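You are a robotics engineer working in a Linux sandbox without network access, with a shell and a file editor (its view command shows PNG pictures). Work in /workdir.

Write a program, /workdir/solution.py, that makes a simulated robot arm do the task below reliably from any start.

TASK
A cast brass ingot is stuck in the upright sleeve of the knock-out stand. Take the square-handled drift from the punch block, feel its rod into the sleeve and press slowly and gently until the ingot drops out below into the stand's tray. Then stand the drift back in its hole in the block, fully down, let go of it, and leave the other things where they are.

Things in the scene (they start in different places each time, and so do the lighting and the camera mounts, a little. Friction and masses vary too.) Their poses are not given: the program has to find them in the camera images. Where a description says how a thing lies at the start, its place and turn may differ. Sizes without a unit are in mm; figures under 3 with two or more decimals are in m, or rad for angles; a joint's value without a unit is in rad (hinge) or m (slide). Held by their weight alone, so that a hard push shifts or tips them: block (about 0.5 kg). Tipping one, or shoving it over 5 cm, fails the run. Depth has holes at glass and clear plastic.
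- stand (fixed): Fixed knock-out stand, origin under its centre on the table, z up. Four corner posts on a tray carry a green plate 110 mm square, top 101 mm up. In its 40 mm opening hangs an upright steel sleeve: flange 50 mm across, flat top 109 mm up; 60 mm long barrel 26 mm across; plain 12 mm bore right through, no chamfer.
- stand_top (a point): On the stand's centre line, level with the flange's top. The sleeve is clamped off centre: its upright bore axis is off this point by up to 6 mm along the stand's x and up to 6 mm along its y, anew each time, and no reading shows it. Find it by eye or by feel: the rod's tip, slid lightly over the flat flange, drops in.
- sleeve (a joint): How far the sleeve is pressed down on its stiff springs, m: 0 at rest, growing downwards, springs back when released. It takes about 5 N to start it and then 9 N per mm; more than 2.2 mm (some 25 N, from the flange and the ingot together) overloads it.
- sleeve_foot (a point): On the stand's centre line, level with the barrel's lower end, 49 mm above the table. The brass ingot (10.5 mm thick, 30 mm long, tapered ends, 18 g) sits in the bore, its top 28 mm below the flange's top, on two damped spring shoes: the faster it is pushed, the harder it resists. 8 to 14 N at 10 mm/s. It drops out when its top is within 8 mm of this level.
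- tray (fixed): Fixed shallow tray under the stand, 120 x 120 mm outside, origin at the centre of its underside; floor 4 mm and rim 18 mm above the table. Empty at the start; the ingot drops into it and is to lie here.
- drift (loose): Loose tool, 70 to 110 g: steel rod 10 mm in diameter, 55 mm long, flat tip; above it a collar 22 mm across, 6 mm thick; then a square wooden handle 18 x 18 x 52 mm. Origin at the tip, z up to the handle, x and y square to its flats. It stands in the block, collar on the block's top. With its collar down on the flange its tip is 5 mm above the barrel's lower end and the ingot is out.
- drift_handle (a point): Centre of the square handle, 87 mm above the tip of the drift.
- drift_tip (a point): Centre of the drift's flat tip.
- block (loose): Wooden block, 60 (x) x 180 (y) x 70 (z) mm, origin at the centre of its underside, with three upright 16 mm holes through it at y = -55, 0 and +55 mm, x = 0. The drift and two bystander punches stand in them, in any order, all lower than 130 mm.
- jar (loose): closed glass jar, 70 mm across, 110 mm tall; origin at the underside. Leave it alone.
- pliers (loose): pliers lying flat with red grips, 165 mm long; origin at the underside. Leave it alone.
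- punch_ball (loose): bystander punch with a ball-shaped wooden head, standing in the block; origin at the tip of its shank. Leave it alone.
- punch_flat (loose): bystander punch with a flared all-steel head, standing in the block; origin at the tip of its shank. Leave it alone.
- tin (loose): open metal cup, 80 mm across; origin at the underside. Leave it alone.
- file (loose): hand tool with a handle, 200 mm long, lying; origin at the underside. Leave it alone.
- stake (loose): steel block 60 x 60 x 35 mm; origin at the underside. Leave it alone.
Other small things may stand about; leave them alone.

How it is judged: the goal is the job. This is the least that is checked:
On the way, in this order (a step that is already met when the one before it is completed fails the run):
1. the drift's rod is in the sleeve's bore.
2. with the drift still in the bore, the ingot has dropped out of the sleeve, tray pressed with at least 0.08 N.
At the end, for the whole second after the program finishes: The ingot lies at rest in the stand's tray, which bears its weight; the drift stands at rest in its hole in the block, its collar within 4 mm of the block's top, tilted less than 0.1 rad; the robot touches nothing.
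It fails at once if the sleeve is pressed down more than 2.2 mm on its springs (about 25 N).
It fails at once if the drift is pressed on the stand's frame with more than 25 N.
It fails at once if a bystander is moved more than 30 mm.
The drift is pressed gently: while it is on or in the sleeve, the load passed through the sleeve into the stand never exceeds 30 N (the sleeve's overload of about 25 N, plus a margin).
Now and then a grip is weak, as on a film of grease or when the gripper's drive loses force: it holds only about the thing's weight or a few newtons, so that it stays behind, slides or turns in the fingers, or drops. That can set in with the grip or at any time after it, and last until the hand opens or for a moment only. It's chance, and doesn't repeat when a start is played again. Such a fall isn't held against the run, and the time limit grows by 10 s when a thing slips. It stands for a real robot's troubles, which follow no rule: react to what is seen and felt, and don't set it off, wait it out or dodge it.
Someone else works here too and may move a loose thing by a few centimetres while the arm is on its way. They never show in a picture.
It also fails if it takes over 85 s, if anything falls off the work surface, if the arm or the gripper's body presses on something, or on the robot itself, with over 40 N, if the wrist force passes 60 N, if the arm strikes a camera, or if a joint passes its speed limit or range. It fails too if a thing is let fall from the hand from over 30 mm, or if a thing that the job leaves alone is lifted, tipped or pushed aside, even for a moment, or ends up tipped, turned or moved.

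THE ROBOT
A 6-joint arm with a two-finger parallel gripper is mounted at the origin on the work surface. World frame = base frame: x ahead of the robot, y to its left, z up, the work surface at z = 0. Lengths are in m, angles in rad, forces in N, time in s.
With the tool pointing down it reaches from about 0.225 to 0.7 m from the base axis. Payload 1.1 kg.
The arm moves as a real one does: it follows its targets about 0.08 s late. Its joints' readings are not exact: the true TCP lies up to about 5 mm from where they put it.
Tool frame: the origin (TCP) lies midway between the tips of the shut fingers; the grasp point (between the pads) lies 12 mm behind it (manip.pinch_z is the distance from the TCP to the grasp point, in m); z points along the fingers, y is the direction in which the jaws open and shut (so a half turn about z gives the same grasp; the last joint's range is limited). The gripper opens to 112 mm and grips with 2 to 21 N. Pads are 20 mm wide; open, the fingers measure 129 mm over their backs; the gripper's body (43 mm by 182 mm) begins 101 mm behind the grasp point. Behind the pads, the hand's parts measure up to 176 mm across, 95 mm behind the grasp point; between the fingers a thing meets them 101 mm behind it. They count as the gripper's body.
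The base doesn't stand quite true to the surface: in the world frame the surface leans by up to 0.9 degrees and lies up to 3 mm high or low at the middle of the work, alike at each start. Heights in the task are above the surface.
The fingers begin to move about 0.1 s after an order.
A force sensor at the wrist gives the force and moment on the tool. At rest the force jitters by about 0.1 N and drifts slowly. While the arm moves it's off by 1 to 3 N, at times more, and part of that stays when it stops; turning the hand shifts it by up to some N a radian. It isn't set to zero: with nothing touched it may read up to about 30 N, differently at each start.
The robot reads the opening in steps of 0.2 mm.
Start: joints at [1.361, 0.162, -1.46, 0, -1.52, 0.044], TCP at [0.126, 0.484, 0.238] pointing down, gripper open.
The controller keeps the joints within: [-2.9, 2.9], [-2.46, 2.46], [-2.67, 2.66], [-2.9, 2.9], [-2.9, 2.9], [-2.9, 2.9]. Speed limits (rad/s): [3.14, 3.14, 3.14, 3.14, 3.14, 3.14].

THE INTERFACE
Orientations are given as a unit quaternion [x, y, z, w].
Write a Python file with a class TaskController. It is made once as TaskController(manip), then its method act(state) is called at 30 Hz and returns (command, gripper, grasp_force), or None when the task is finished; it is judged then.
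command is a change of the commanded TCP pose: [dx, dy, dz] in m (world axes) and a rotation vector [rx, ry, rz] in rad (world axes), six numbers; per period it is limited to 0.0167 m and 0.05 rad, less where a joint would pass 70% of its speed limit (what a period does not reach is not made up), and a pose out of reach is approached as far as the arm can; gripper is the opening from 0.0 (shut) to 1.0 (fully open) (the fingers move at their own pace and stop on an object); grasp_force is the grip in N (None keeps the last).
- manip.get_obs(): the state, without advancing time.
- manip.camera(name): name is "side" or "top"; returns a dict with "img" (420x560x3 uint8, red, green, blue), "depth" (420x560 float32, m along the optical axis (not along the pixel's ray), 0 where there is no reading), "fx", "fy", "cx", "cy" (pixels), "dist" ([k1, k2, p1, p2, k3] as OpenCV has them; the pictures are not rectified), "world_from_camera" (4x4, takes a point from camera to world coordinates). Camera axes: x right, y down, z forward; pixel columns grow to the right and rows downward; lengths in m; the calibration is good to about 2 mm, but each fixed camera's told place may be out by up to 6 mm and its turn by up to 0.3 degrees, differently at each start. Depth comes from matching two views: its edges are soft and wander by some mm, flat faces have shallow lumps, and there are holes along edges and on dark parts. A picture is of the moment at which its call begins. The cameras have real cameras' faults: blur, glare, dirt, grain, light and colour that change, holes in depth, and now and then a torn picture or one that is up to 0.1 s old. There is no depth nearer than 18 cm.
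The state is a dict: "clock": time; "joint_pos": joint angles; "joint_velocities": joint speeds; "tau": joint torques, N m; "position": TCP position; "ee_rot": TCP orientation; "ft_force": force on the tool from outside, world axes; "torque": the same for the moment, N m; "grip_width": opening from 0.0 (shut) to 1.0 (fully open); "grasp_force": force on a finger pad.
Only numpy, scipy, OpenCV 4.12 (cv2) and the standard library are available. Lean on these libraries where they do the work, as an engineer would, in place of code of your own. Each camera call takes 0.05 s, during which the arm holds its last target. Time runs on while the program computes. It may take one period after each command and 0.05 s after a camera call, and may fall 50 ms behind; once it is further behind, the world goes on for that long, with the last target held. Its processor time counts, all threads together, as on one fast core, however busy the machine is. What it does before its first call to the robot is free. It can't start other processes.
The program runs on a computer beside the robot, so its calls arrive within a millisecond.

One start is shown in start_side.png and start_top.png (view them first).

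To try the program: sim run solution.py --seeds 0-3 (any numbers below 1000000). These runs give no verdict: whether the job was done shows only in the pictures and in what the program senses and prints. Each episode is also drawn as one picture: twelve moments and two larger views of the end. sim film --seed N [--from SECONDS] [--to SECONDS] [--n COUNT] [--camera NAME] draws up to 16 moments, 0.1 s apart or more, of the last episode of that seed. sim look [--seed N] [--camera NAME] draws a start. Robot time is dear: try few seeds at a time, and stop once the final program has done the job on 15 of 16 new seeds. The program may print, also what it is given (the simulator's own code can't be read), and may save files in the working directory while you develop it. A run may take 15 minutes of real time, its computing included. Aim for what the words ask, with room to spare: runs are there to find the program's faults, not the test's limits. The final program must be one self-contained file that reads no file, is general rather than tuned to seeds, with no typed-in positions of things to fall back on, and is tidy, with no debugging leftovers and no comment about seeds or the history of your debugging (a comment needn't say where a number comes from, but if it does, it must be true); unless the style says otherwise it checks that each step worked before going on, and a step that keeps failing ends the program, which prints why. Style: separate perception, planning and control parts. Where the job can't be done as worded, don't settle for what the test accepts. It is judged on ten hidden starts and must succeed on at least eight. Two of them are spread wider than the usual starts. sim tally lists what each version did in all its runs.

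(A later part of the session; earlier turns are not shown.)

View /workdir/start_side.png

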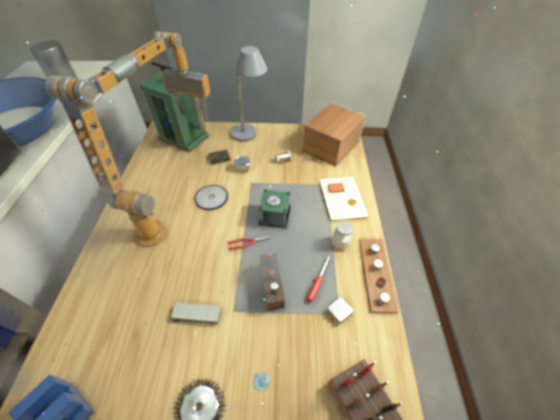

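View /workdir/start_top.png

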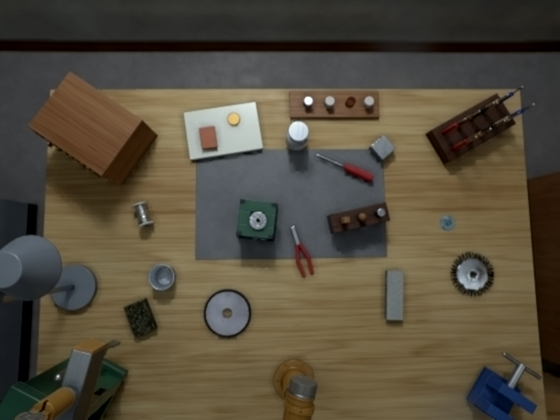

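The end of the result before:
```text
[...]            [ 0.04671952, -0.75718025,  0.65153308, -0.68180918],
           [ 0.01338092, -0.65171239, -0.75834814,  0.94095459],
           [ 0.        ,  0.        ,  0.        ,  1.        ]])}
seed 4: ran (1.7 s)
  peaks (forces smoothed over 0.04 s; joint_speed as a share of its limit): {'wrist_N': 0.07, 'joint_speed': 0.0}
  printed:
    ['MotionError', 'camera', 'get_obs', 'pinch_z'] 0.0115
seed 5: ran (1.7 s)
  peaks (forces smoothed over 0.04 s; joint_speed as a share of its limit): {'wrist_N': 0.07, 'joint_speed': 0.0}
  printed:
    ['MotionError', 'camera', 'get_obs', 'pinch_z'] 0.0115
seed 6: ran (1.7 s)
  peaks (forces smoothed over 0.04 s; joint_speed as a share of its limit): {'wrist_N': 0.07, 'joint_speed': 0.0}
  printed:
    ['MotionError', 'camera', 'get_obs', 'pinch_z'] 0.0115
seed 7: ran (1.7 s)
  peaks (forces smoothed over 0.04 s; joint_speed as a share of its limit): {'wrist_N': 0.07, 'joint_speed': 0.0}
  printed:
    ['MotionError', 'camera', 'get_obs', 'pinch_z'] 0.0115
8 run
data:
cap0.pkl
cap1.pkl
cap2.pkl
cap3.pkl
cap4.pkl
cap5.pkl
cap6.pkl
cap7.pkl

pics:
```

```bash
cd /workdir; cat > dev/v.py <<'E'
import pickle,numpy as np,cv2
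def cloud(c):
    K=np.array([[c['fx'],0,c['cx']],[0,c['fy'],c['cy']],[0,0,1]])
    u,v=np.meshgrid(np.arange(560.),np.arange(420.))
    n=cv2.undistortPoints(np.stack([u,v],-1).reshape(-1,1,2),K,c['dist']).reshape(420,560,2)
    d=c['depth']
    P=np.dstack([n*d[...,None],d]); T=c['world_from_camera']
    return P@T[:3,:3].T+T[:3,3]
if __name__=='__main__':
  for cam,(x0,x1,y0,y1) in (('top',(160,420,110,300)),('side',(180,390,160,340))):
    ims=[]
    for k in range(8):
        d=pickle.load(open(f'data/cap{k}.pkl','rb'))
        c=d[cam][0]
        ims.append(cv2.resize(c['img'][y0:y1,x0:x1,::-1],None,fx=2.5,fy=2.5,interpolation=cv2.INTER_CUBIC))
    ims.append(ims[0]*0)
    cv2.imwrite(f'pics/all_{cam}.png',np.vstack([np.hstack(ims[i*3:i*3+3]) for i in range(3)]))
E
python3 dev/v.py
```

View /workdir/pics/all_top.png

View /workdir/pics/all_side.png

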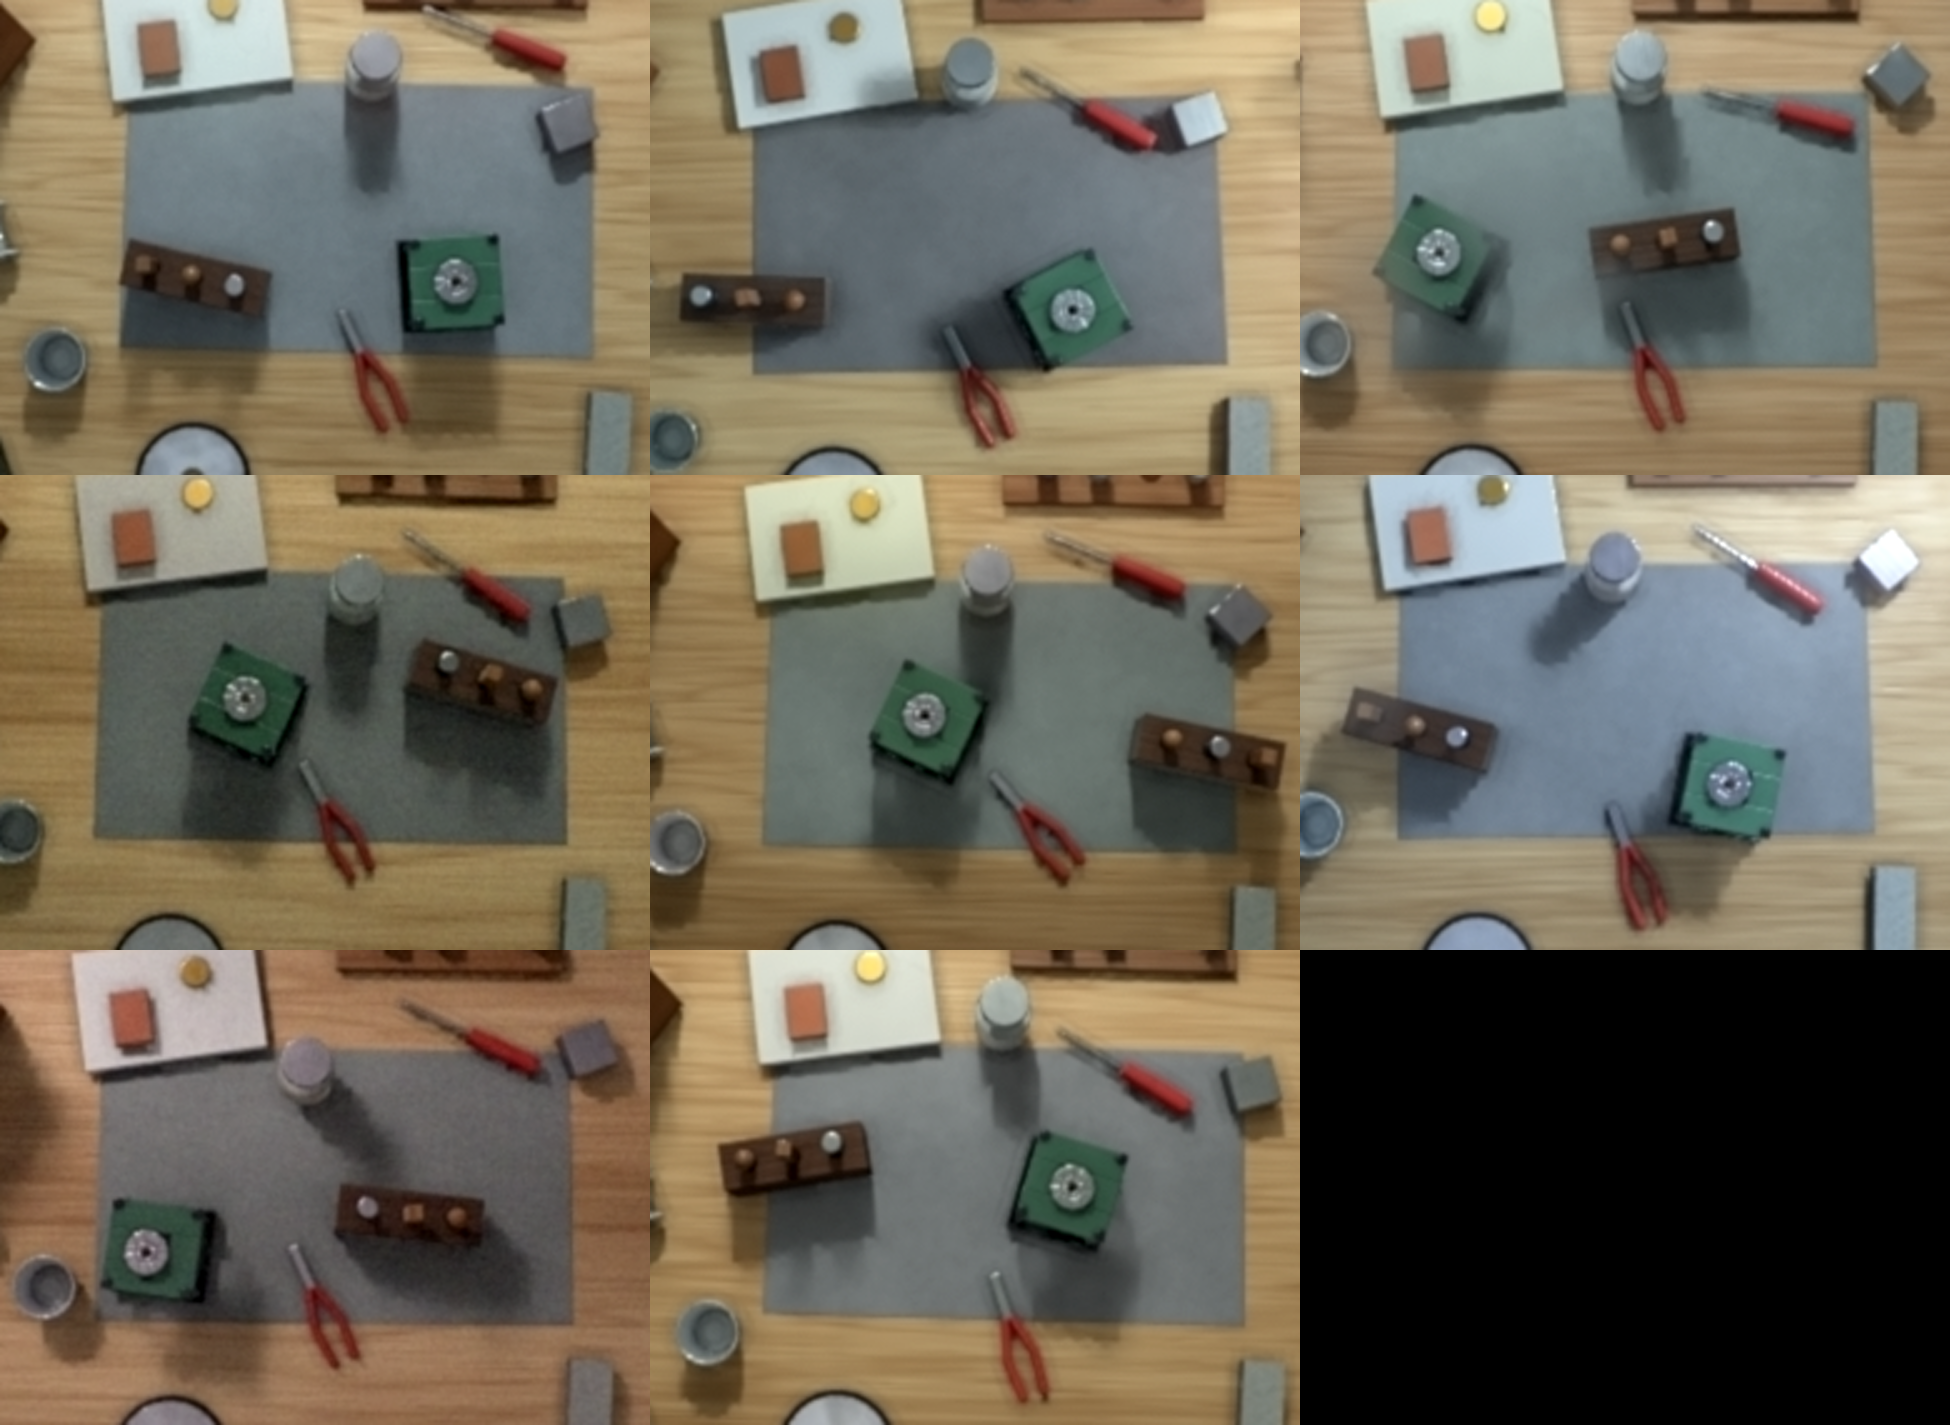

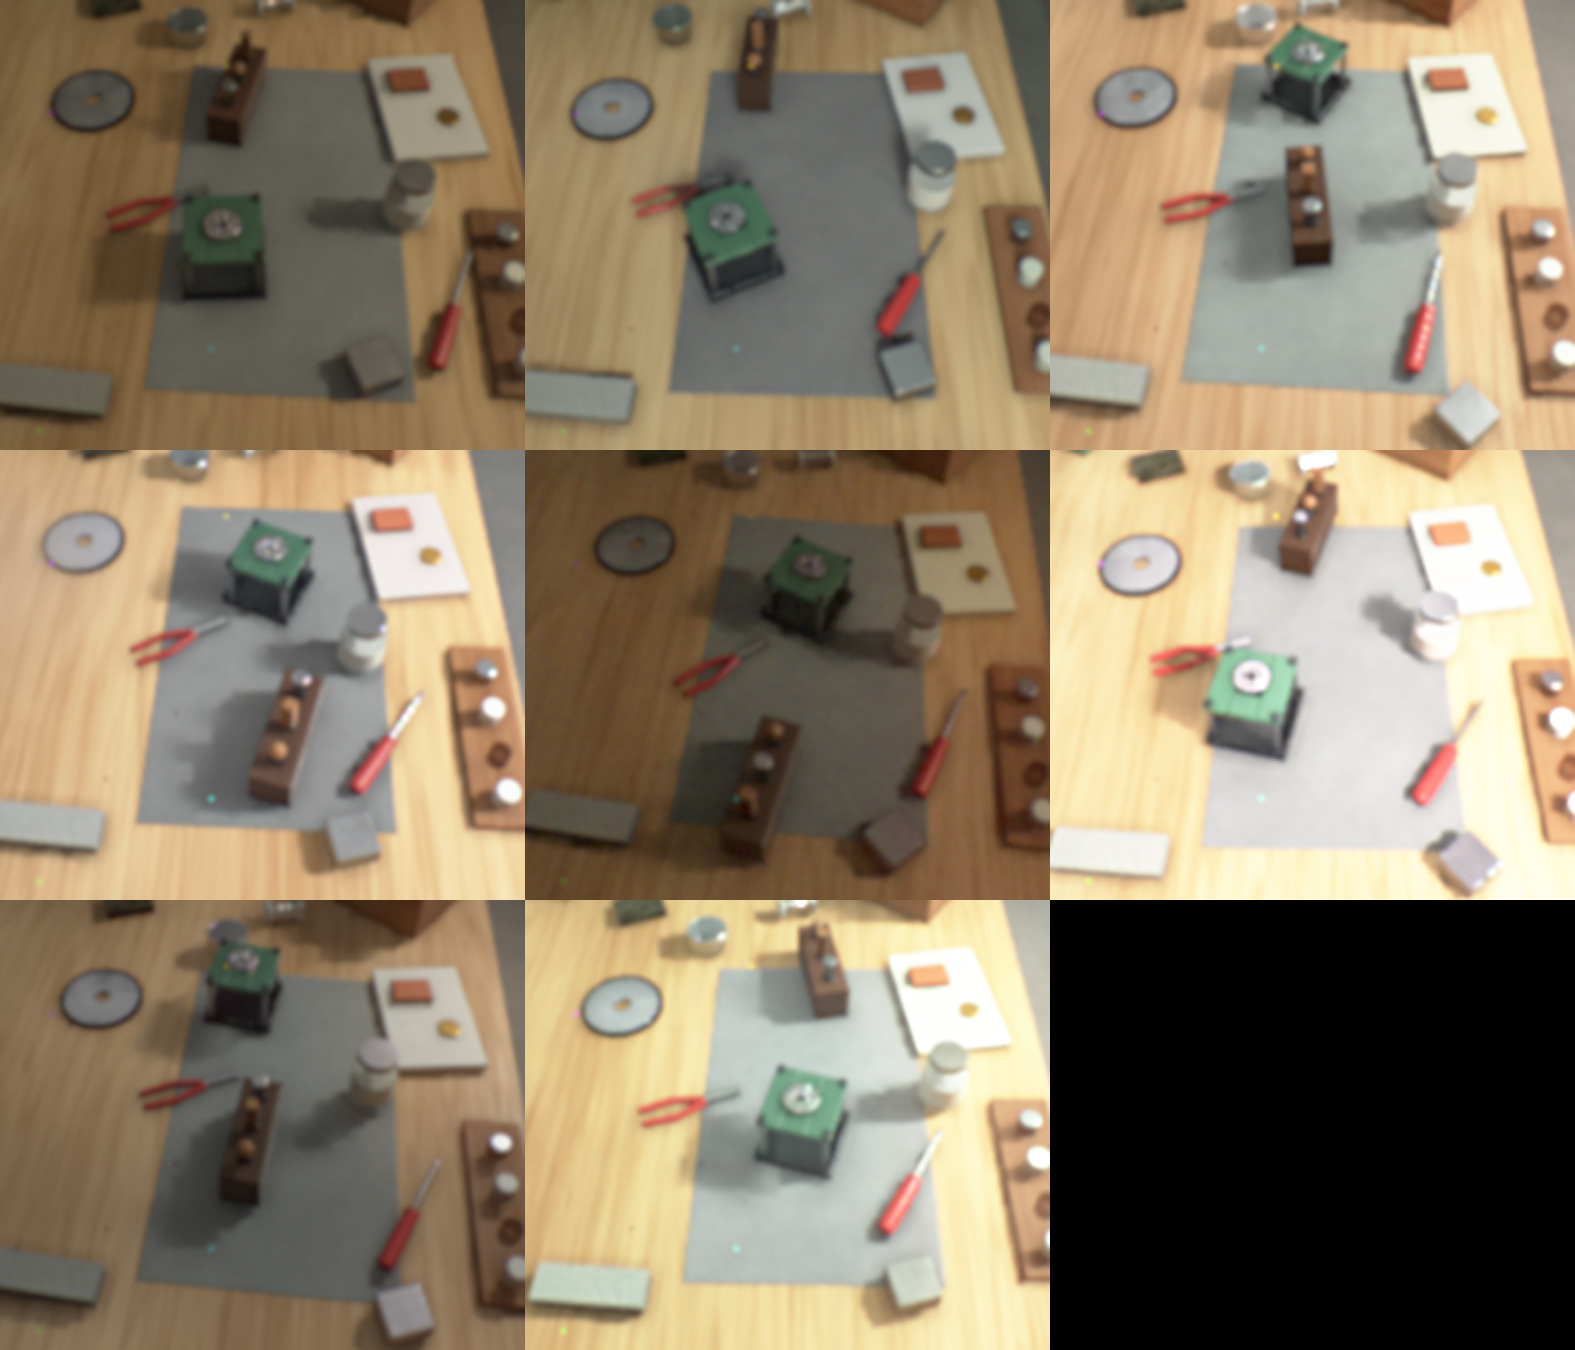

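```bash
cd /workdir; cat > dev/v2.py <<'E'
import sys; sys.path.insert(0,'dev')
from v import *
from scipy import ndimage as ni
rows=[]
for k in range(8):
    d=pickle.load(open(f'data/cap{k}.pkl','rb'))
    c=d['top'][0]; P=cloud(c); ok=c['depth']>0
    m=ok&(P[...,0]>.28)&(P[...,0]<.7)&(abs(P[...,1])<.35)&(abs(P[...,2])<.015)
    A=np.c_[P[m][:,:2]-[.45,0],np.ones(m.sum())];z=P[m][:,2]
    w=np.ones(len(z),bool)
    for i in range(5):
        p=np.linalg.lstsq(A[w],z[w],rcond=None)[0]; w=abs(A@p-z)<.003
    print(k,p,np.std((A@p-z)[w]),c['world_from_camera'][:3,3])
    H=P[...,2]-(P[...,:2]-[.45,0])@p[:2]-p[2]
    mm=ok&(P[...,0]>.28)&(P[...,0]<.62)&(abs(P[...,1])<.35)&(H>.055)&(H<.14)
    L,n=ni.label(ni.binary_closing(mm))
    out=[]
    for i in range(1,n+1):
        if (L==i).sum()>700:
            y,x=np.mean(np.nonzero(L==i),1).astype(int)
            im=np.mean([q['img'] for q in d['top']],0)[y-22:y+22,x-38:x+38,::-1]
            g=im.mean(2); out.append((-(im[...,2]-im[...,1])[L[y-22:y+22,x-38:x+38]==i].mean(),x,y,im))
    out.sort(key=lambda t:t[0]); r=[]
    for _,x,y,im in (out[0],out[-1]):
        h=cv2.applyColorMap(np.clip((H[y-22:y+22,x-38:x+38]-.05)/.09*255,0,255).astype('u1'),cv2.COLORMAP_TURBO); h[~ok[y-22:y+22,x-38:x+38]]=255
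        r+=[np.clip(im*1.5,0,255).astype('u1'),h]
    rows.append(cv2.resize(np.hstack(r),None,fx=6,fy=6,interpolation=cv2.INTER_NEAREST))
cv2.imwrite('pics/z.png',np.vstack(rows))
E
python3 dev/v2.py
```

View /workdir/pics/z.png

```text
0 [0.00783246 0.00643933 0.00379006] 0.001633041739652514 [0.41650028 0.04796279 1.2523585 ]
1 [ 0.00427339  0.01501066 -0.00328105] 0.0016452619631443176 [0.39208    0.04786275 1.24598685]
2 [0.00985966 0.01126857 0.00332343] 0.001642755704529446 [0.40971587 0.03748085 1.22494095]
3 [0.01239287 0.00946208 0.00080863] 0.0016466989252126702 [0.40347595 0.06476896 1.25151997]
4 [ 0.00724555  0.00744185 -0.00180076] 0.0016376910740942725 [0.39311551 0.03472966 1.24926337]
5 [ 0.00886573  0.01011631 -0.00116838] 0.0016427487719442848 [0.4020879  0.05978602 1.23721775]
6 [ 0.00811147  0.00386212 -0.0028142 ] 0.001637923020712316 [0.42923987 0.03376671 1.23955863]
7 [0.01102427 0.008375   0.00057637] 0.0016457867949648346 [0.38897519 0.03858088 1.22989893]
```

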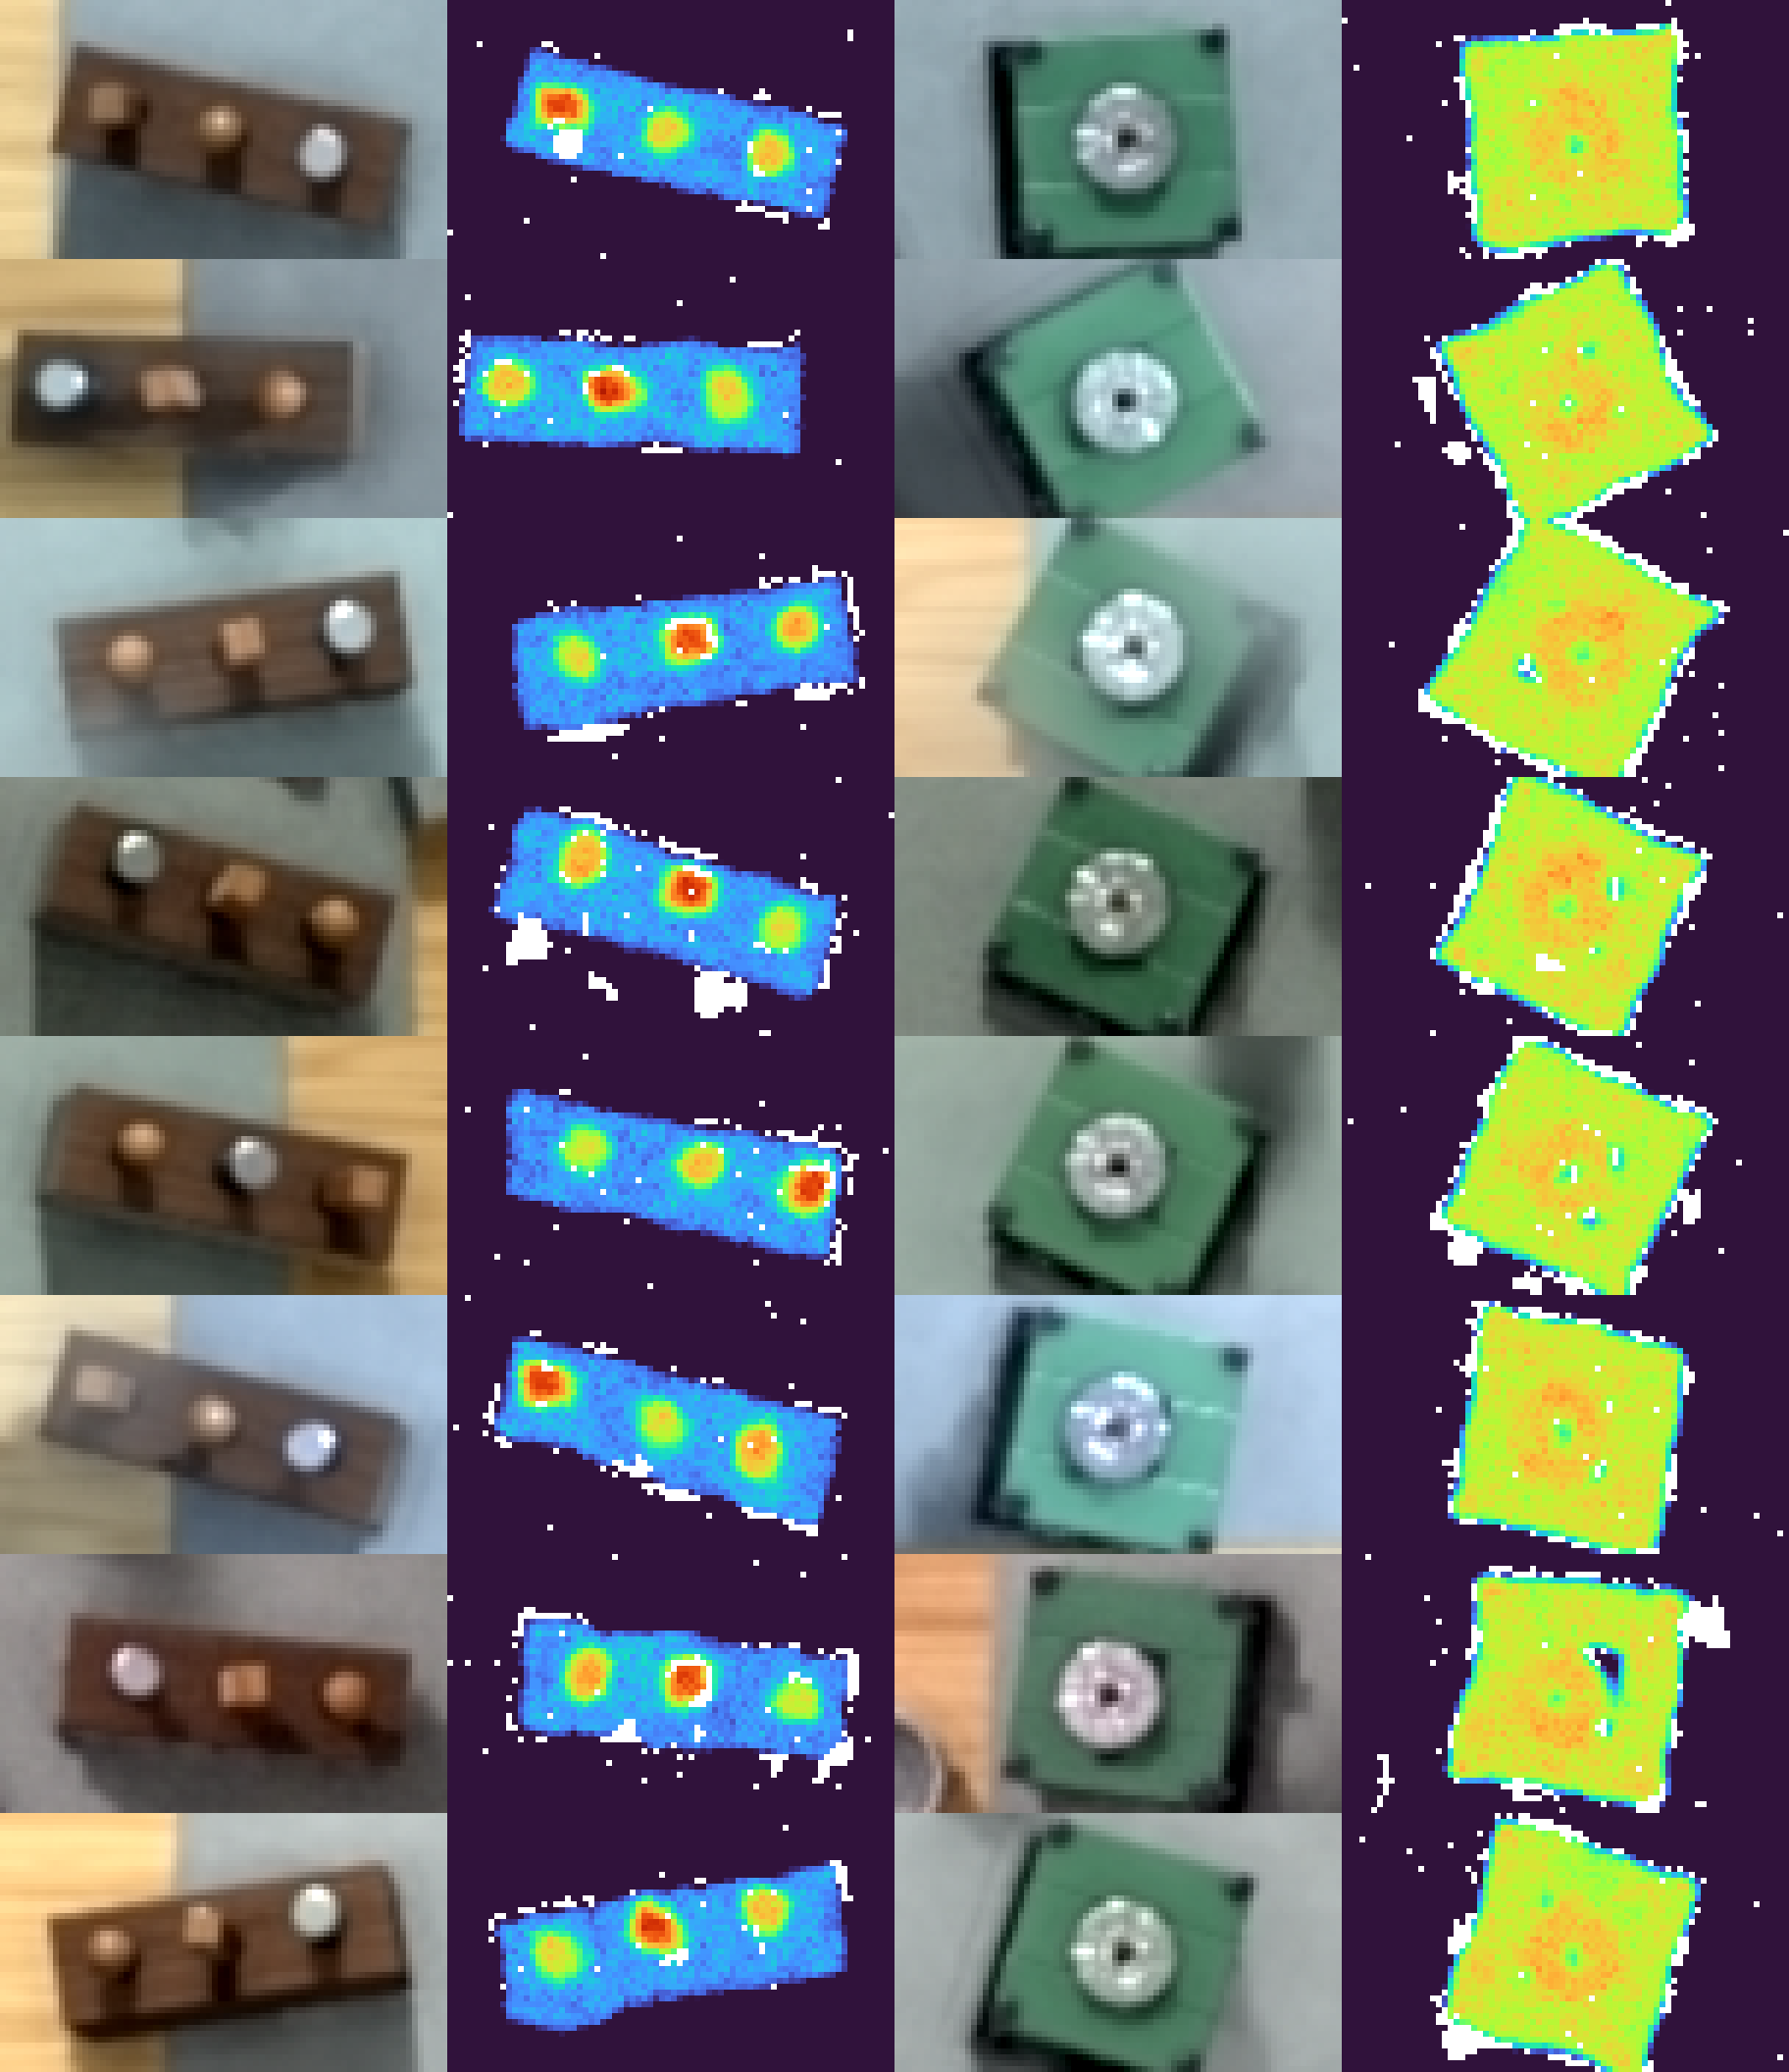

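```bash
cd /workdir; cat > dev/perc.py <<'E'
import cv2
import numpy as np
from scipy import ndimage, optimize
from scipy.spatial.transform import Rotation

BLOCK_SIZE = np.array([0.060, 0.180]); BLOCK_TOP=0.070; HOLE_PITCH=0.055
PLATE_TOP=0.101; FLANGE_TOP=0.109; FLANGE_RADIUS=0.025
HANDLE_TOP=0.128; HANDLE_WIDTH=0.018

class View:
    _rays = {}
    def __init__(self, shots):
        first = shots[0]
        self.K = np.array([[first["fx"], 0, first["cx"]], [0, first["fy"], first["cy"]], [0, 0, 1]])
        self.dist = np.asarray(first["dist"], float)
        pose = np.asarray(first["world_from_camera"], float)
        self.R, self.eye = pose[:3, :3], pose[:3, 3]
        self.img = np.median(np.stack([s["img"] for s in shots]), axis=0).astype(np.float32)
        depths = np.stack([s["depth"] for s in shots])
        count = (depths > 0).sum(0)
        self.valid = count > 0
        depth = depths.sum(0) / np.maximum(count, 1)
        h,w=depth.shape
        pix = np.dstack(np.meshgrid(np.arange(w, dtype=float), np.arange(h, dtype=float)))
        n = cv2.undistortPoints(pix.reshape(-1, 1, 2), self.K, self.dist).reshape(h, w, 2)
        rays = np.dstack([n, np.ones((h, w))])
        self.points = (rays * depth[..., None]) @ self.R.T + self.eye
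    def project(self, pts):
        cam = (np.asarray(pts,float).reshape(-1,3) - self.eye) @ self.R
        uv,_ = cv2.projectPoints(cam, np.zeros(3), np.zeros(3), self.K, self.dist)
        return uv.reshape(np.shape(pts)[:-1]+(2,))
    def sample(self, field, pts):
        uv=self.project(pts).astype(np.float32)
        return cv2.remap(field, uv[...,0], uv[...,1], cv2.INTER_CUBIC)

def fit_table(v):
    P=v.points[::3,::3][v.valid[::3,::3]]
    P=P[(P[:,0]>.2)&(P[:,0]<.72)&(abs(P[:,1])<.45)&(abs(P[:,2])<.025)]
    A=np.c_[P[:,:2],np.ones(len(P))]; keep=np.ones(len(P),bool)
    for tol in (.01,.005,.003,.003):
        p=np.linalg.lstsq(A[keep],P[keep,2],rcond=None)[0]; keep=abs(A@p-P[:,2])<tol
    return p
E
cat > dev/v3.py <<'E'
import sys,pickle; sys.path.insert(0,'dev')
from perc import *
rows=[]
for k in range(8):
    d=pickle.load(open(f'data/cap{k}.pkl','rb'))
    v=View(d['top']); p=fit_table(v); P=v.points
    H=P[...,2]-P[...,:2]@p[:2]-p[2]
    dd=np.stack([q['depth'] for q in d['top']]); ok=(dd>0).all(0)&(H>.05)&(H<.14)
    print(k,'frame depth sd',np.percentile(dd.std(0)[ok],[50,90,99]), [q['img'].mean().round(1) for q in d['top']])
    m=v.valid&(H>.119)&(H<.14)&(P[...,0]>.3)&(P[...,0]<.6)&(abs(P[...,1])<.35)
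    c=np.median(P[m],0); print(c,m.sum(),H[m].max())
    g=np.arange(-50,50)*.0005
    G=np.dstack(np.meshgrid(g,g))[...,::-1]*-1+c[:2]
    G=np.dstack([G,G@p[:2]+p[2]+.128])
    a=v.sample(v.img,G); a=a/np.percentile(a,99.5)*255
    b=v.sample(d['top'][0]['img'].astype('f4'),G); b=b/np.percentile(b,99.5)*255
    h=cv2.applyColorMap(np.clip((v.sample(H.astype('f4'),G)-.06)/.08*255,0,255).astype('u1'),cv2.COLORMAP_TURBO)
    rows.append(cv2.resize(np.vstack([np.clip(a[...,::-1],0,255).astype('u1'),np.clip(b[...,::-1],0,255).astype('u1'),h]),None,fx=2.2,fy=2.2))
cv2.imwrite('pics/z.png',np.hstack(rows))
E
python3 dev/v3.py
```

View /workdir/pics/z.png

```text
0 frame depth sd [0.00273062 0.00566691 0.01162873] [np.float64(93.9), np.float64(93.7), np.float64(82.8), np.float64(93.8)]
[0.48376538 0.25152455 0.12802423] 18 0.12663711505302805
1 frame depth sd [0.00272934 0.00559764 0.01098772] [np.float64(105.2), np.float64(103.0), np.float64(103.0), np.float64(103.0)]
[0.46937328 0.30463273 0.12399619] 21 0.12736087372168856
2 frame depth sd [0.00265362 0.00548986 0.01168807] [np.float64(103.6), np.float64(110.3), np.float64(104.6), np.float64(110.1)]
[ 0.53763287 -0.03525167  0.12631205] 18 0.12512236241269503
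3 frame depth sd [0.00272727 0.00590993 0.01293509] [np.float64(80.1), np.float64(78.3), np.float64(79.9), np.float64(79.5)]
[ 0.58860362 -0.18209368  0.12573685] 19 0.1291111864276054
4 frame depth sd [0.00274285 0.00605862 0.01231378] [np.float64(86.5), np.float64(89.3), np.float64(87.9), np.float64(86.7)]
[ 0.49098918 -0.31415084  0.11883542] 14 0.12499910437251688
5 frame depth sd [0.00272128 0.00594745 0.01310739] [np.float64(119.6), np.float64(115.4), np.float64(119.4), np.float64(119.4)]
[0.53399251 0.32244413 0.12627235] 18 0.12837769178761105
6 frame depth sd [0.00274454 0.0059319  0.01216481] [np.float64(77.6), np.float64(79.8), np.float64(80.4), np.float64(75.9)]
[ 0.51506484 -0.0915043   0.12026829] 22 0.1281256717177082
7 frame depth sd [0.00261671 0.00544588 0.01164608] [np.float64(98.3), np.float64(98.2), np.float64(98.0), np.float64(98.0)]
[0.57032534 0.26442231 0.12701986] 17 0.12706430999090554
```

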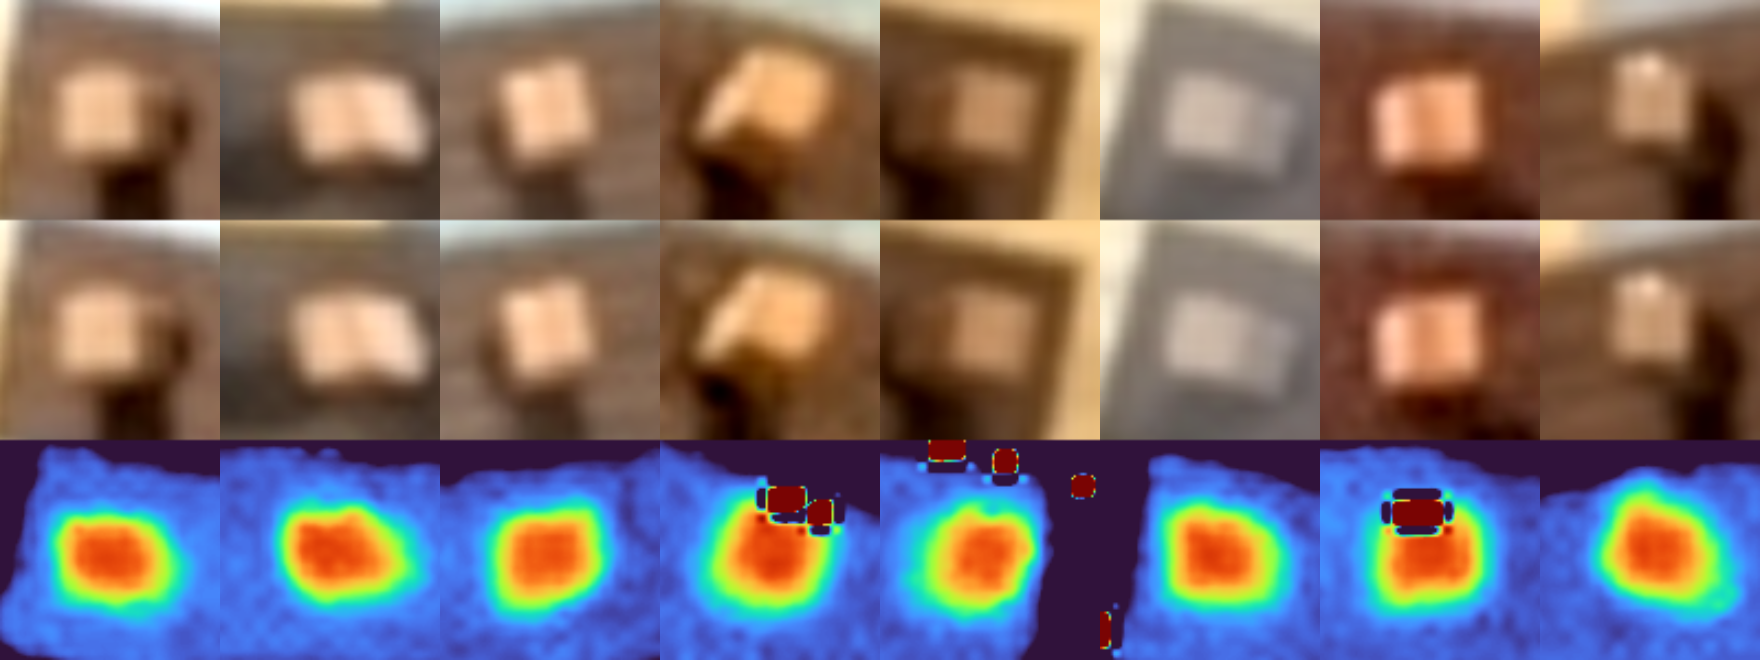

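```bash
cd /workdir; cat > dev/perc.py <<'E'
from dataclasses import dataclass

import cv2
import numpy as np
from scipy import ndimage, optimize, special
from scipy.spatial.transform import Rotation

BLOCK_SIZE = np.array([0.060, 0.180])
BLOCK_TOP = 0.070
HOLE_PITCH = 0.055
PLATE_WIDTH = 0.110
PLATE_TOP = 0.101
FLANGE_TOP = 0.109
FLANGE_RADIUS = 0.025
BORE_RADIUS = 0.006
ROD_LENGTH = 0.055
DRIFT_LENGTH = 0.113
HANDLE_LENGTH = 0.052
HANDLE_WIDTH = 0.018
HANDLE_TOP = BLOCK_TOP - ROD_LENGTH + DRIFT_LENGTH


def unit(angle):
    return np.array([np.cos(angle), np.sin(angle)])


def turn(angle):
    return np.column_stack([unit(angle), unit(angle + np.pi / 2)])


def wrap(angle, period):
    return (angle + period / 2) % period - period / 2


class Camera:
    """Geometry of one fixed camera."""

    def __init__(self, shot):
        self.matrix = np.array([[shot["fx"], 0, shot["cx"]], [0, shot["fy"], shot["cy"]], [0, 0, 1.0]])
        self.dist = np.asarray(shot["dist"], float)
        pose = np.asarray(shot["world_from_camera"], float)
        self.rot, self.eye = pose[:3, :3], pose[:3, 3]
        rows, cols = shot["depth"].shape
        pixels = np.dstack(np.meshgrid(np.arange(cols, dtype=float), np.arange(rows, dtype=float)))
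        flat = cv2.undistortPoints(pixels.reshape(-1, 1, 2), self.matrix, self.dist)
        self.rays = (np.dstack([flat.reshape(rows, cols, 2), np.ones((rows, cols))]) @ self.rot.T).astype(np.float32)

    def project(self, points):
        local = (points.reshape(-1, 3) - self.eye) @ self.rot
        pixels, _ = cv2.projectPoints(local, np.zeros(3), np.zeros(3), self.matrix, self.dist)
        return pixels.reshape(points.shape[:-1] + (2,)).astype(np.float32)


class Table:
    """The work surface as a plane in world coordinates."""

    def __init__(self, points):
        points = points[(np.hypot(points[:, 0], points[:, 1]) < 0.75) & (points[:, 0] > 0.15)
                        & (abs(points[:, 2]) < 0.025)]
        design = np.c_[points[:, :2], np.ones(len(points))]
        keep = np.ones(len(points), bool)
        for tolerance in (0.010, 0.005, 0.003, 0.003):
            fit = np.linalg.lstsq(design[keep], points[keep, 2], rcond=None)[0]
            keep = abs(design @ fit - points[:, 2]) < tolerance
        self.slope, self.offset = fit[:2], fit[2]
        self.up = np.append(-self.slope, 1.0) / np.hypot(1.0, np.linalg.norm(self.slope))

    def height(self, points):
        return points[..., 2] - points[..., :2] @ self.slope - self.offset

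    def point(self, xy, height):
        xy = np.asarray(xy)
        return np.concatenate([xy, (xy @ self.slope + self.offset + height)[..., None]], axis=-1)


class View:
    """Several shots of one camera merged against grain and torn pictures."""

    def __init__(self, camera, shots, table=None):
        self.camera = camera
        images = [s["img"].astype(np.float32) for s in shots]
        self.image = self._median([im * (100.0 / im.mean()) for im in images])
        depths = np.stack([s["depth"] for s in shots])
        count = (depths > 0).sum(axis=0)
        self.valid = 2 * count > len(shots)
        depth = depths.sum(axis=0) / np.maximum(count, 1).astype(np.float32)
        self.points = camera.rays * depth[..., None] + camera.eye.astype(np.float32)
        self.table = table or Table(self.points[::3, ::3][self.valid[::3, ::3]])
        self.heights = np.where(self.valid, self.table.height(self.points), -1.0).astype(np.float32)

    @staticmethod
    def _median(images):
        """Mean of the images without each pixel's lowest and highest value."""
        stack = np.stack(images)
        return (stack.sum(axis=0) - stack.min(axis=0) - stack.max(axis=0)) / (len(images) - 2)

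    def patch(self, centre, height, half, step):
        """Colours on a level square at a height above the table, and the offsets of its cells."""
        ticks = np.arange(-half, half + step / 2, step)
        offsets = np.dstack(np.meshgrid(ticks, ticks, indexing="ij"))
        pixels = self.camera.project(self.table.point(centre + offsets, height))
        return cv2.remap(self.image, pixels, None, cv2.INTER_CUBIC), offsets

    def on_level(self, mask, height):
        """Where the rays of the masked pixels meet a level above the table."""
        rays, eye = self.camera.rays[mask], self.camera.eye
        along = (height - self.table.height(eye)) / (rays[:, 2] - rays[:, :2] @ self.table.slope)
        return eye[:2] + rays[:, :2] * along[:, None]

    def blobs(self, low, high, min_pixels):
        """Masks of the connected things in the arm's reach whose tops lie between two heights."""
        x, y = self.points[..., 0], self.points[..., 1]
        mask = (self.heights > low) & (self.heights < high) & (x > 0.1) & (x * x + y * y < 0.8 ** 2)
        mask = cv2.morphologyEx(mask.astype(np.uint8), cv2.MORPH_CLOSE, np.ones((3, 3), np.uint8))
        count, labels, stats, _ = cv2.connectedComponentsWithStats(mask, connectivity=4)
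        return [labels == i for i in range(1, count) if stats[i, cv2.CC_STAT_AREA] >= min_pixels]


def soft(distance, blur):
    """A blurred edge: 1 well inside (positive distance), 0 well outside."""
    return special.ndtr(distance / blur)


def paint_error(layers, colours, weight):
    """What is left of a patch after painting the layers in their best-fitting colours."""
    design = np.stack(layers, axis=-1).reshape(-1, len(layers)) * weight.reshape(-1, 1)
    target = colours.reshape(-1, 3) * weight.reshape(-1, 1)
    paint = np.linalg.solve(design.T @ design + 1e-3 * np.eye(len(layers)), design.T @ target)
    return (design @ paint - target).ravel()


def fit_rectangle(xy, size):
    """Centre, direction of the first side and mismatch of a rectangle around filled points."""
    centre, sides, degrees = cv2.minAreaRect(xy.astype(np.float32))
    yaw = np.radians(degrees) + (np.pi / 2 if sides[0] > sides[1] else 0.0)
    return np.array(centre), wrap(yaw, np.pi), abs(np.sort(sides) - size).max()


@dataclass
class Block:
    centre: np.ndarray
    yaw: float

    def hole(self, slot):
        return self.centre + slot * HOLE_PITCH * unit(self.yaw + np.pi / 2)


def find_block(view):
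    """The punch block: a 60 x 180 mm top, 70 mm up, with heads standing on it."""
    best = None
    for mask in view.blobs(0.045, 0.140, 500):
        heights = view.heights[mask & view.valid]
        if abs(np.median(heights) - BLOCK_TOP) > 0.008:
            continue
        top = mask & (view.heights > 0.050) & (view.heights < 0.085)
        centre, yaw, mismatch = fit_rectangle(view.on_level(top, BLOCK_TOP), BLOCK_SIZE)
        if mismatch < 0.018 and (best is None or mismatch < best[0]):
            best = mismatch, Block(centre, yaw)
    return best and refine_block(view, best[1])


def refine_block(view, block):
    return block


def head_heights(view, block):
    """Height of what stands in each of the block's holes."""
    result = []
    for slot in (-1, 0, 1):
        near = np.linalg.norm(view.points[..., :2] - block.hole(slot), axis=-1) < 0.014
        heights = np.sort(view.heights[near & view.valid])
        result.append(heights[-12:].mean() if len(heights) else 0.0)
    return np.array(result)


def find_handle(view, near):
    """Centre and turn of the square top of the standing drift's handle."""
    top = (np.linalg.norm(view.points[..., :2] - near, axis=-1) < 0.018) & (view.heights > HANDLE_TOP - 0.014)
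    if top.sum() < 6:
        return None
    guess = view.on_level(top, HANDLE_TOP).mean(axis=0)
    colours, offsets = view.patch(guess, HANDLE_TOP, 0.021, 0.0015)
    eye = view.camera.eye
    sweep = (eye[:2] - guess) * HANDLE_LENGTH / (view.table.height(eye) - HANDLE_TOP + HANDLE_LENGTH)
    weight = soft(0.018 - np.linalg.norm(offsets, axis=-1), 0.002)
    half, blur = HANDLE_WIDTH / 2, 0.002

    def error(pose):
        axes = turn(pose[2])
        local, shift = (offsets - pose[:2] * 1e-3) @ axes, sweep @ axes
        face = soft(half - abs(local), blur).prod(axis=-1)
        layers = [np.ones_like(face), face, offsets[..., 0] * 50 * (1 - face), offsets[..., 1] * 50 * (1 - face)]
        for i in (0, 1):
            out = local[..., i] * np.sign(shift[i]) - half
            share = np.clip(out / max(abs(shift[i]), 1e-4), 0, 1)
            across = soft(half - abs(local[..., 1 - i] - share * shift[1 - i]), blur)
            layers.append((soft(out, blur) - soft(out - abs(shift[i]), blur)) * across)
        return paint_error(layers, colours, weight)

    fits = [optimize.least_squares(error, [0.0, 0.0, yaw], x_scale=[1, 1, 0.1], max_nfev=12, ftol=1e-3)
            for yaw in np.radians([-30, 0, 30])]
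    pose = min(fits, key=lambda fit: fit.cost).x
    return guess + pose[:2] * 1e-3, wrap(pose[2], np.pi / 2)


def find_bore(view):
    """Centre of the sleeve's flange, a bright ring on the stand's green plate."""
    for mask in view.blobs(0.085, 0.125, 700):
        centre, _, mismatch = fit_rectangle(view.on_level(mask, PLATE_TOP), PLATE_WIDTH)
        red, green, blue = np.median(view.image[mask], axis=0)
        if mismatch < 0.020 and green > 1.1 * red:
            break
    else:
        return None
    colours, offsets = view.patch(centre, FLANGE_TOP, 0.042, 0.0015)
    steel = colours[..., 0]
    steel = np.minimum(steel, np.percentile(steel, 85))[..., None].repeat(3, axis=-1)
    weight = soft(0.040 - np.linalg.norm(offsets, axis=-1), 0.002)

    def error(shift):
        radius = np.linalg.norm(offsets - shift * 1e-3, axis=-1)
        layers = [np.ones_like(radius), soft(FLANGE_RADIUS - radius, 0.002), soft(BORE_RADIUS - radius, 0.002)]
        return paint_error(layers, steel, weight)

    return centre + optimize.least_squares(error, [0.0, 0.0], ftol=1e-4).x * 1e-3
E
cat > dev/v4.py <<'E'
import sys,pickle,time; sys.path.insert(0,'dev')
from perc import *
rows=[]
for k in range(8):
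    d=pickle.load(open(f'data/cap{k}.pkl','rb'))
    t=[time.process_time()]
    cam=Camera(d['top'][0]); t.append(time.process_time())
    v=View(cam,d['top']); t.append(time.process_time())
    b=find_block(v); t.append(time.process_time()); hh=head_heights(v,b); s=np.argmax(hh)-1; t.append(time.process_time())
    c,y=find_handle(v,b.hole(s)); t.append(time.process_time()); bo=find_bore(v); t.append(time.process_time())
    print(k,b,hh.round(3),((c-b.hole(s))*1e3).round(1),np.degrees([y,b.yaw]).round(1),bo,np.diff(t).round(3))
    def show(c,h,half,poly):
        a,_=v.patch(c,h,half,half/110); a=np.clip(a/np.percentile(a,99)*255,0,255).astype('u1')[:220,:220,::-1].copy()
        for p in poly:
            q=(p-c)/half*110+110; cv2.circle(a,(int(q[1]*16),int(q[0]*16)),16,(0,0,255),-1,shift=4)
        return a
    sq=np.array([[1,1],[1,-1],[-1,-1],[-1,1],[0,1],[0,-1],[1,0],[-1,0]])
    ang=np.linspace(0,6.28,16)
    rows.append(np.vstack([show(c,.128,.025,c+sq*.009@turn(y).T),show(b.centre,.07,.11,b.centre+sq*BLOCK_SIZE/2@turn(b.yaw).T),show(bo,.109,.04,list(bo+.025*unit(ang).T)+[bo])]))
cv2.imwrite('pics/z.png',np.hstack(rows))
E
OMP_NUM_THREADS=1 OPENBLAS_NUM_THREADS=1 python3 dev/v4.py
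```

View /workdir/pics/z.png

```text
0 Block(centre=array([0.47067136, 0.20084357]), yaw=np.float64(-0.20789753996816351)) [0.108 0.105 0.125] [ 1.5 -0. ] [  3.8 -11.9] [ 0.47275978 -0.11668949] [0.03  0.039 0.007 0.021 0.038 0.014]
1 Block(centre=array([0.4700231 , 0.30370048]), yaw=np.float64(-0.0681012901310698)) [0.106 0.125 0.11 ] [-1.8 -0.4] [ 6.7 -3.9] [ 0.44634821 -0.08709626] [0.023 0.027 0.006 0.021 0.036 0.015]
2 Block(centre=array([ 0.53626662, -0.03493734]), yaw=np.float64(0.11262475792669324)) [0.112 0.123 0.102] [2.1 0.6] [14.   6.5] [0.52446243 0.23296371] [0.022 0.024 0.005 0.021 0.032 0.018]
3 Block(centre=array([ 0.59143883, -0.18435802]), yaw=np.float64(-0.24737344364835323)) [0.104 0.127 0.112] [ 0.8 -1.5] [-17.  -14.2] [0.55993433 0.11385739] [0.021 0.024 0.007 0.022 0.043 0.014]
4 Block(centre=array([ 0.50092828, -0.25765896]), yaw=np.float64(-0.18878749493408176)) [0.123 0.11  0.102] [ 0.1 -2.8] [-12.2 -10.8] [0.53877094 0.09441288] [0.022 0.028 0.006 0.022 0.038 0.016]
5 Block(centre=array([0.51622117, 0.27070856]), yaw=np.float64(-0.28490830236803966)) [0.114 0.104 0.125] [1.  0.4] [ -9.7 -16.3] [ 0.44244624 -0.10414783] [0.019 0.022 0.006 0.022 0.033 0.014]
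6 Block(centre=array([ 0.51318347, -0.0929284 ]), yaw=np.float64(-0.09266668750012474)) [0.102 0.126 0.112] [ 0.6 -0.9] [ 4.9 -5.3] [0.46388523 0.22491918] [0.021 0.026 0.005 0.021 0.032 0.017]
7 Block(centre=array([0.57156533, 0.26379979]), yaw=np.float64(0.22634254374378204)) [0.11  0.124 0.103] [1.7 0.2] [-8.6 13. ] [ 0.53974993 -0.07619739] [0.021 0.024 0.006 0.022 0.036 0.015]
```

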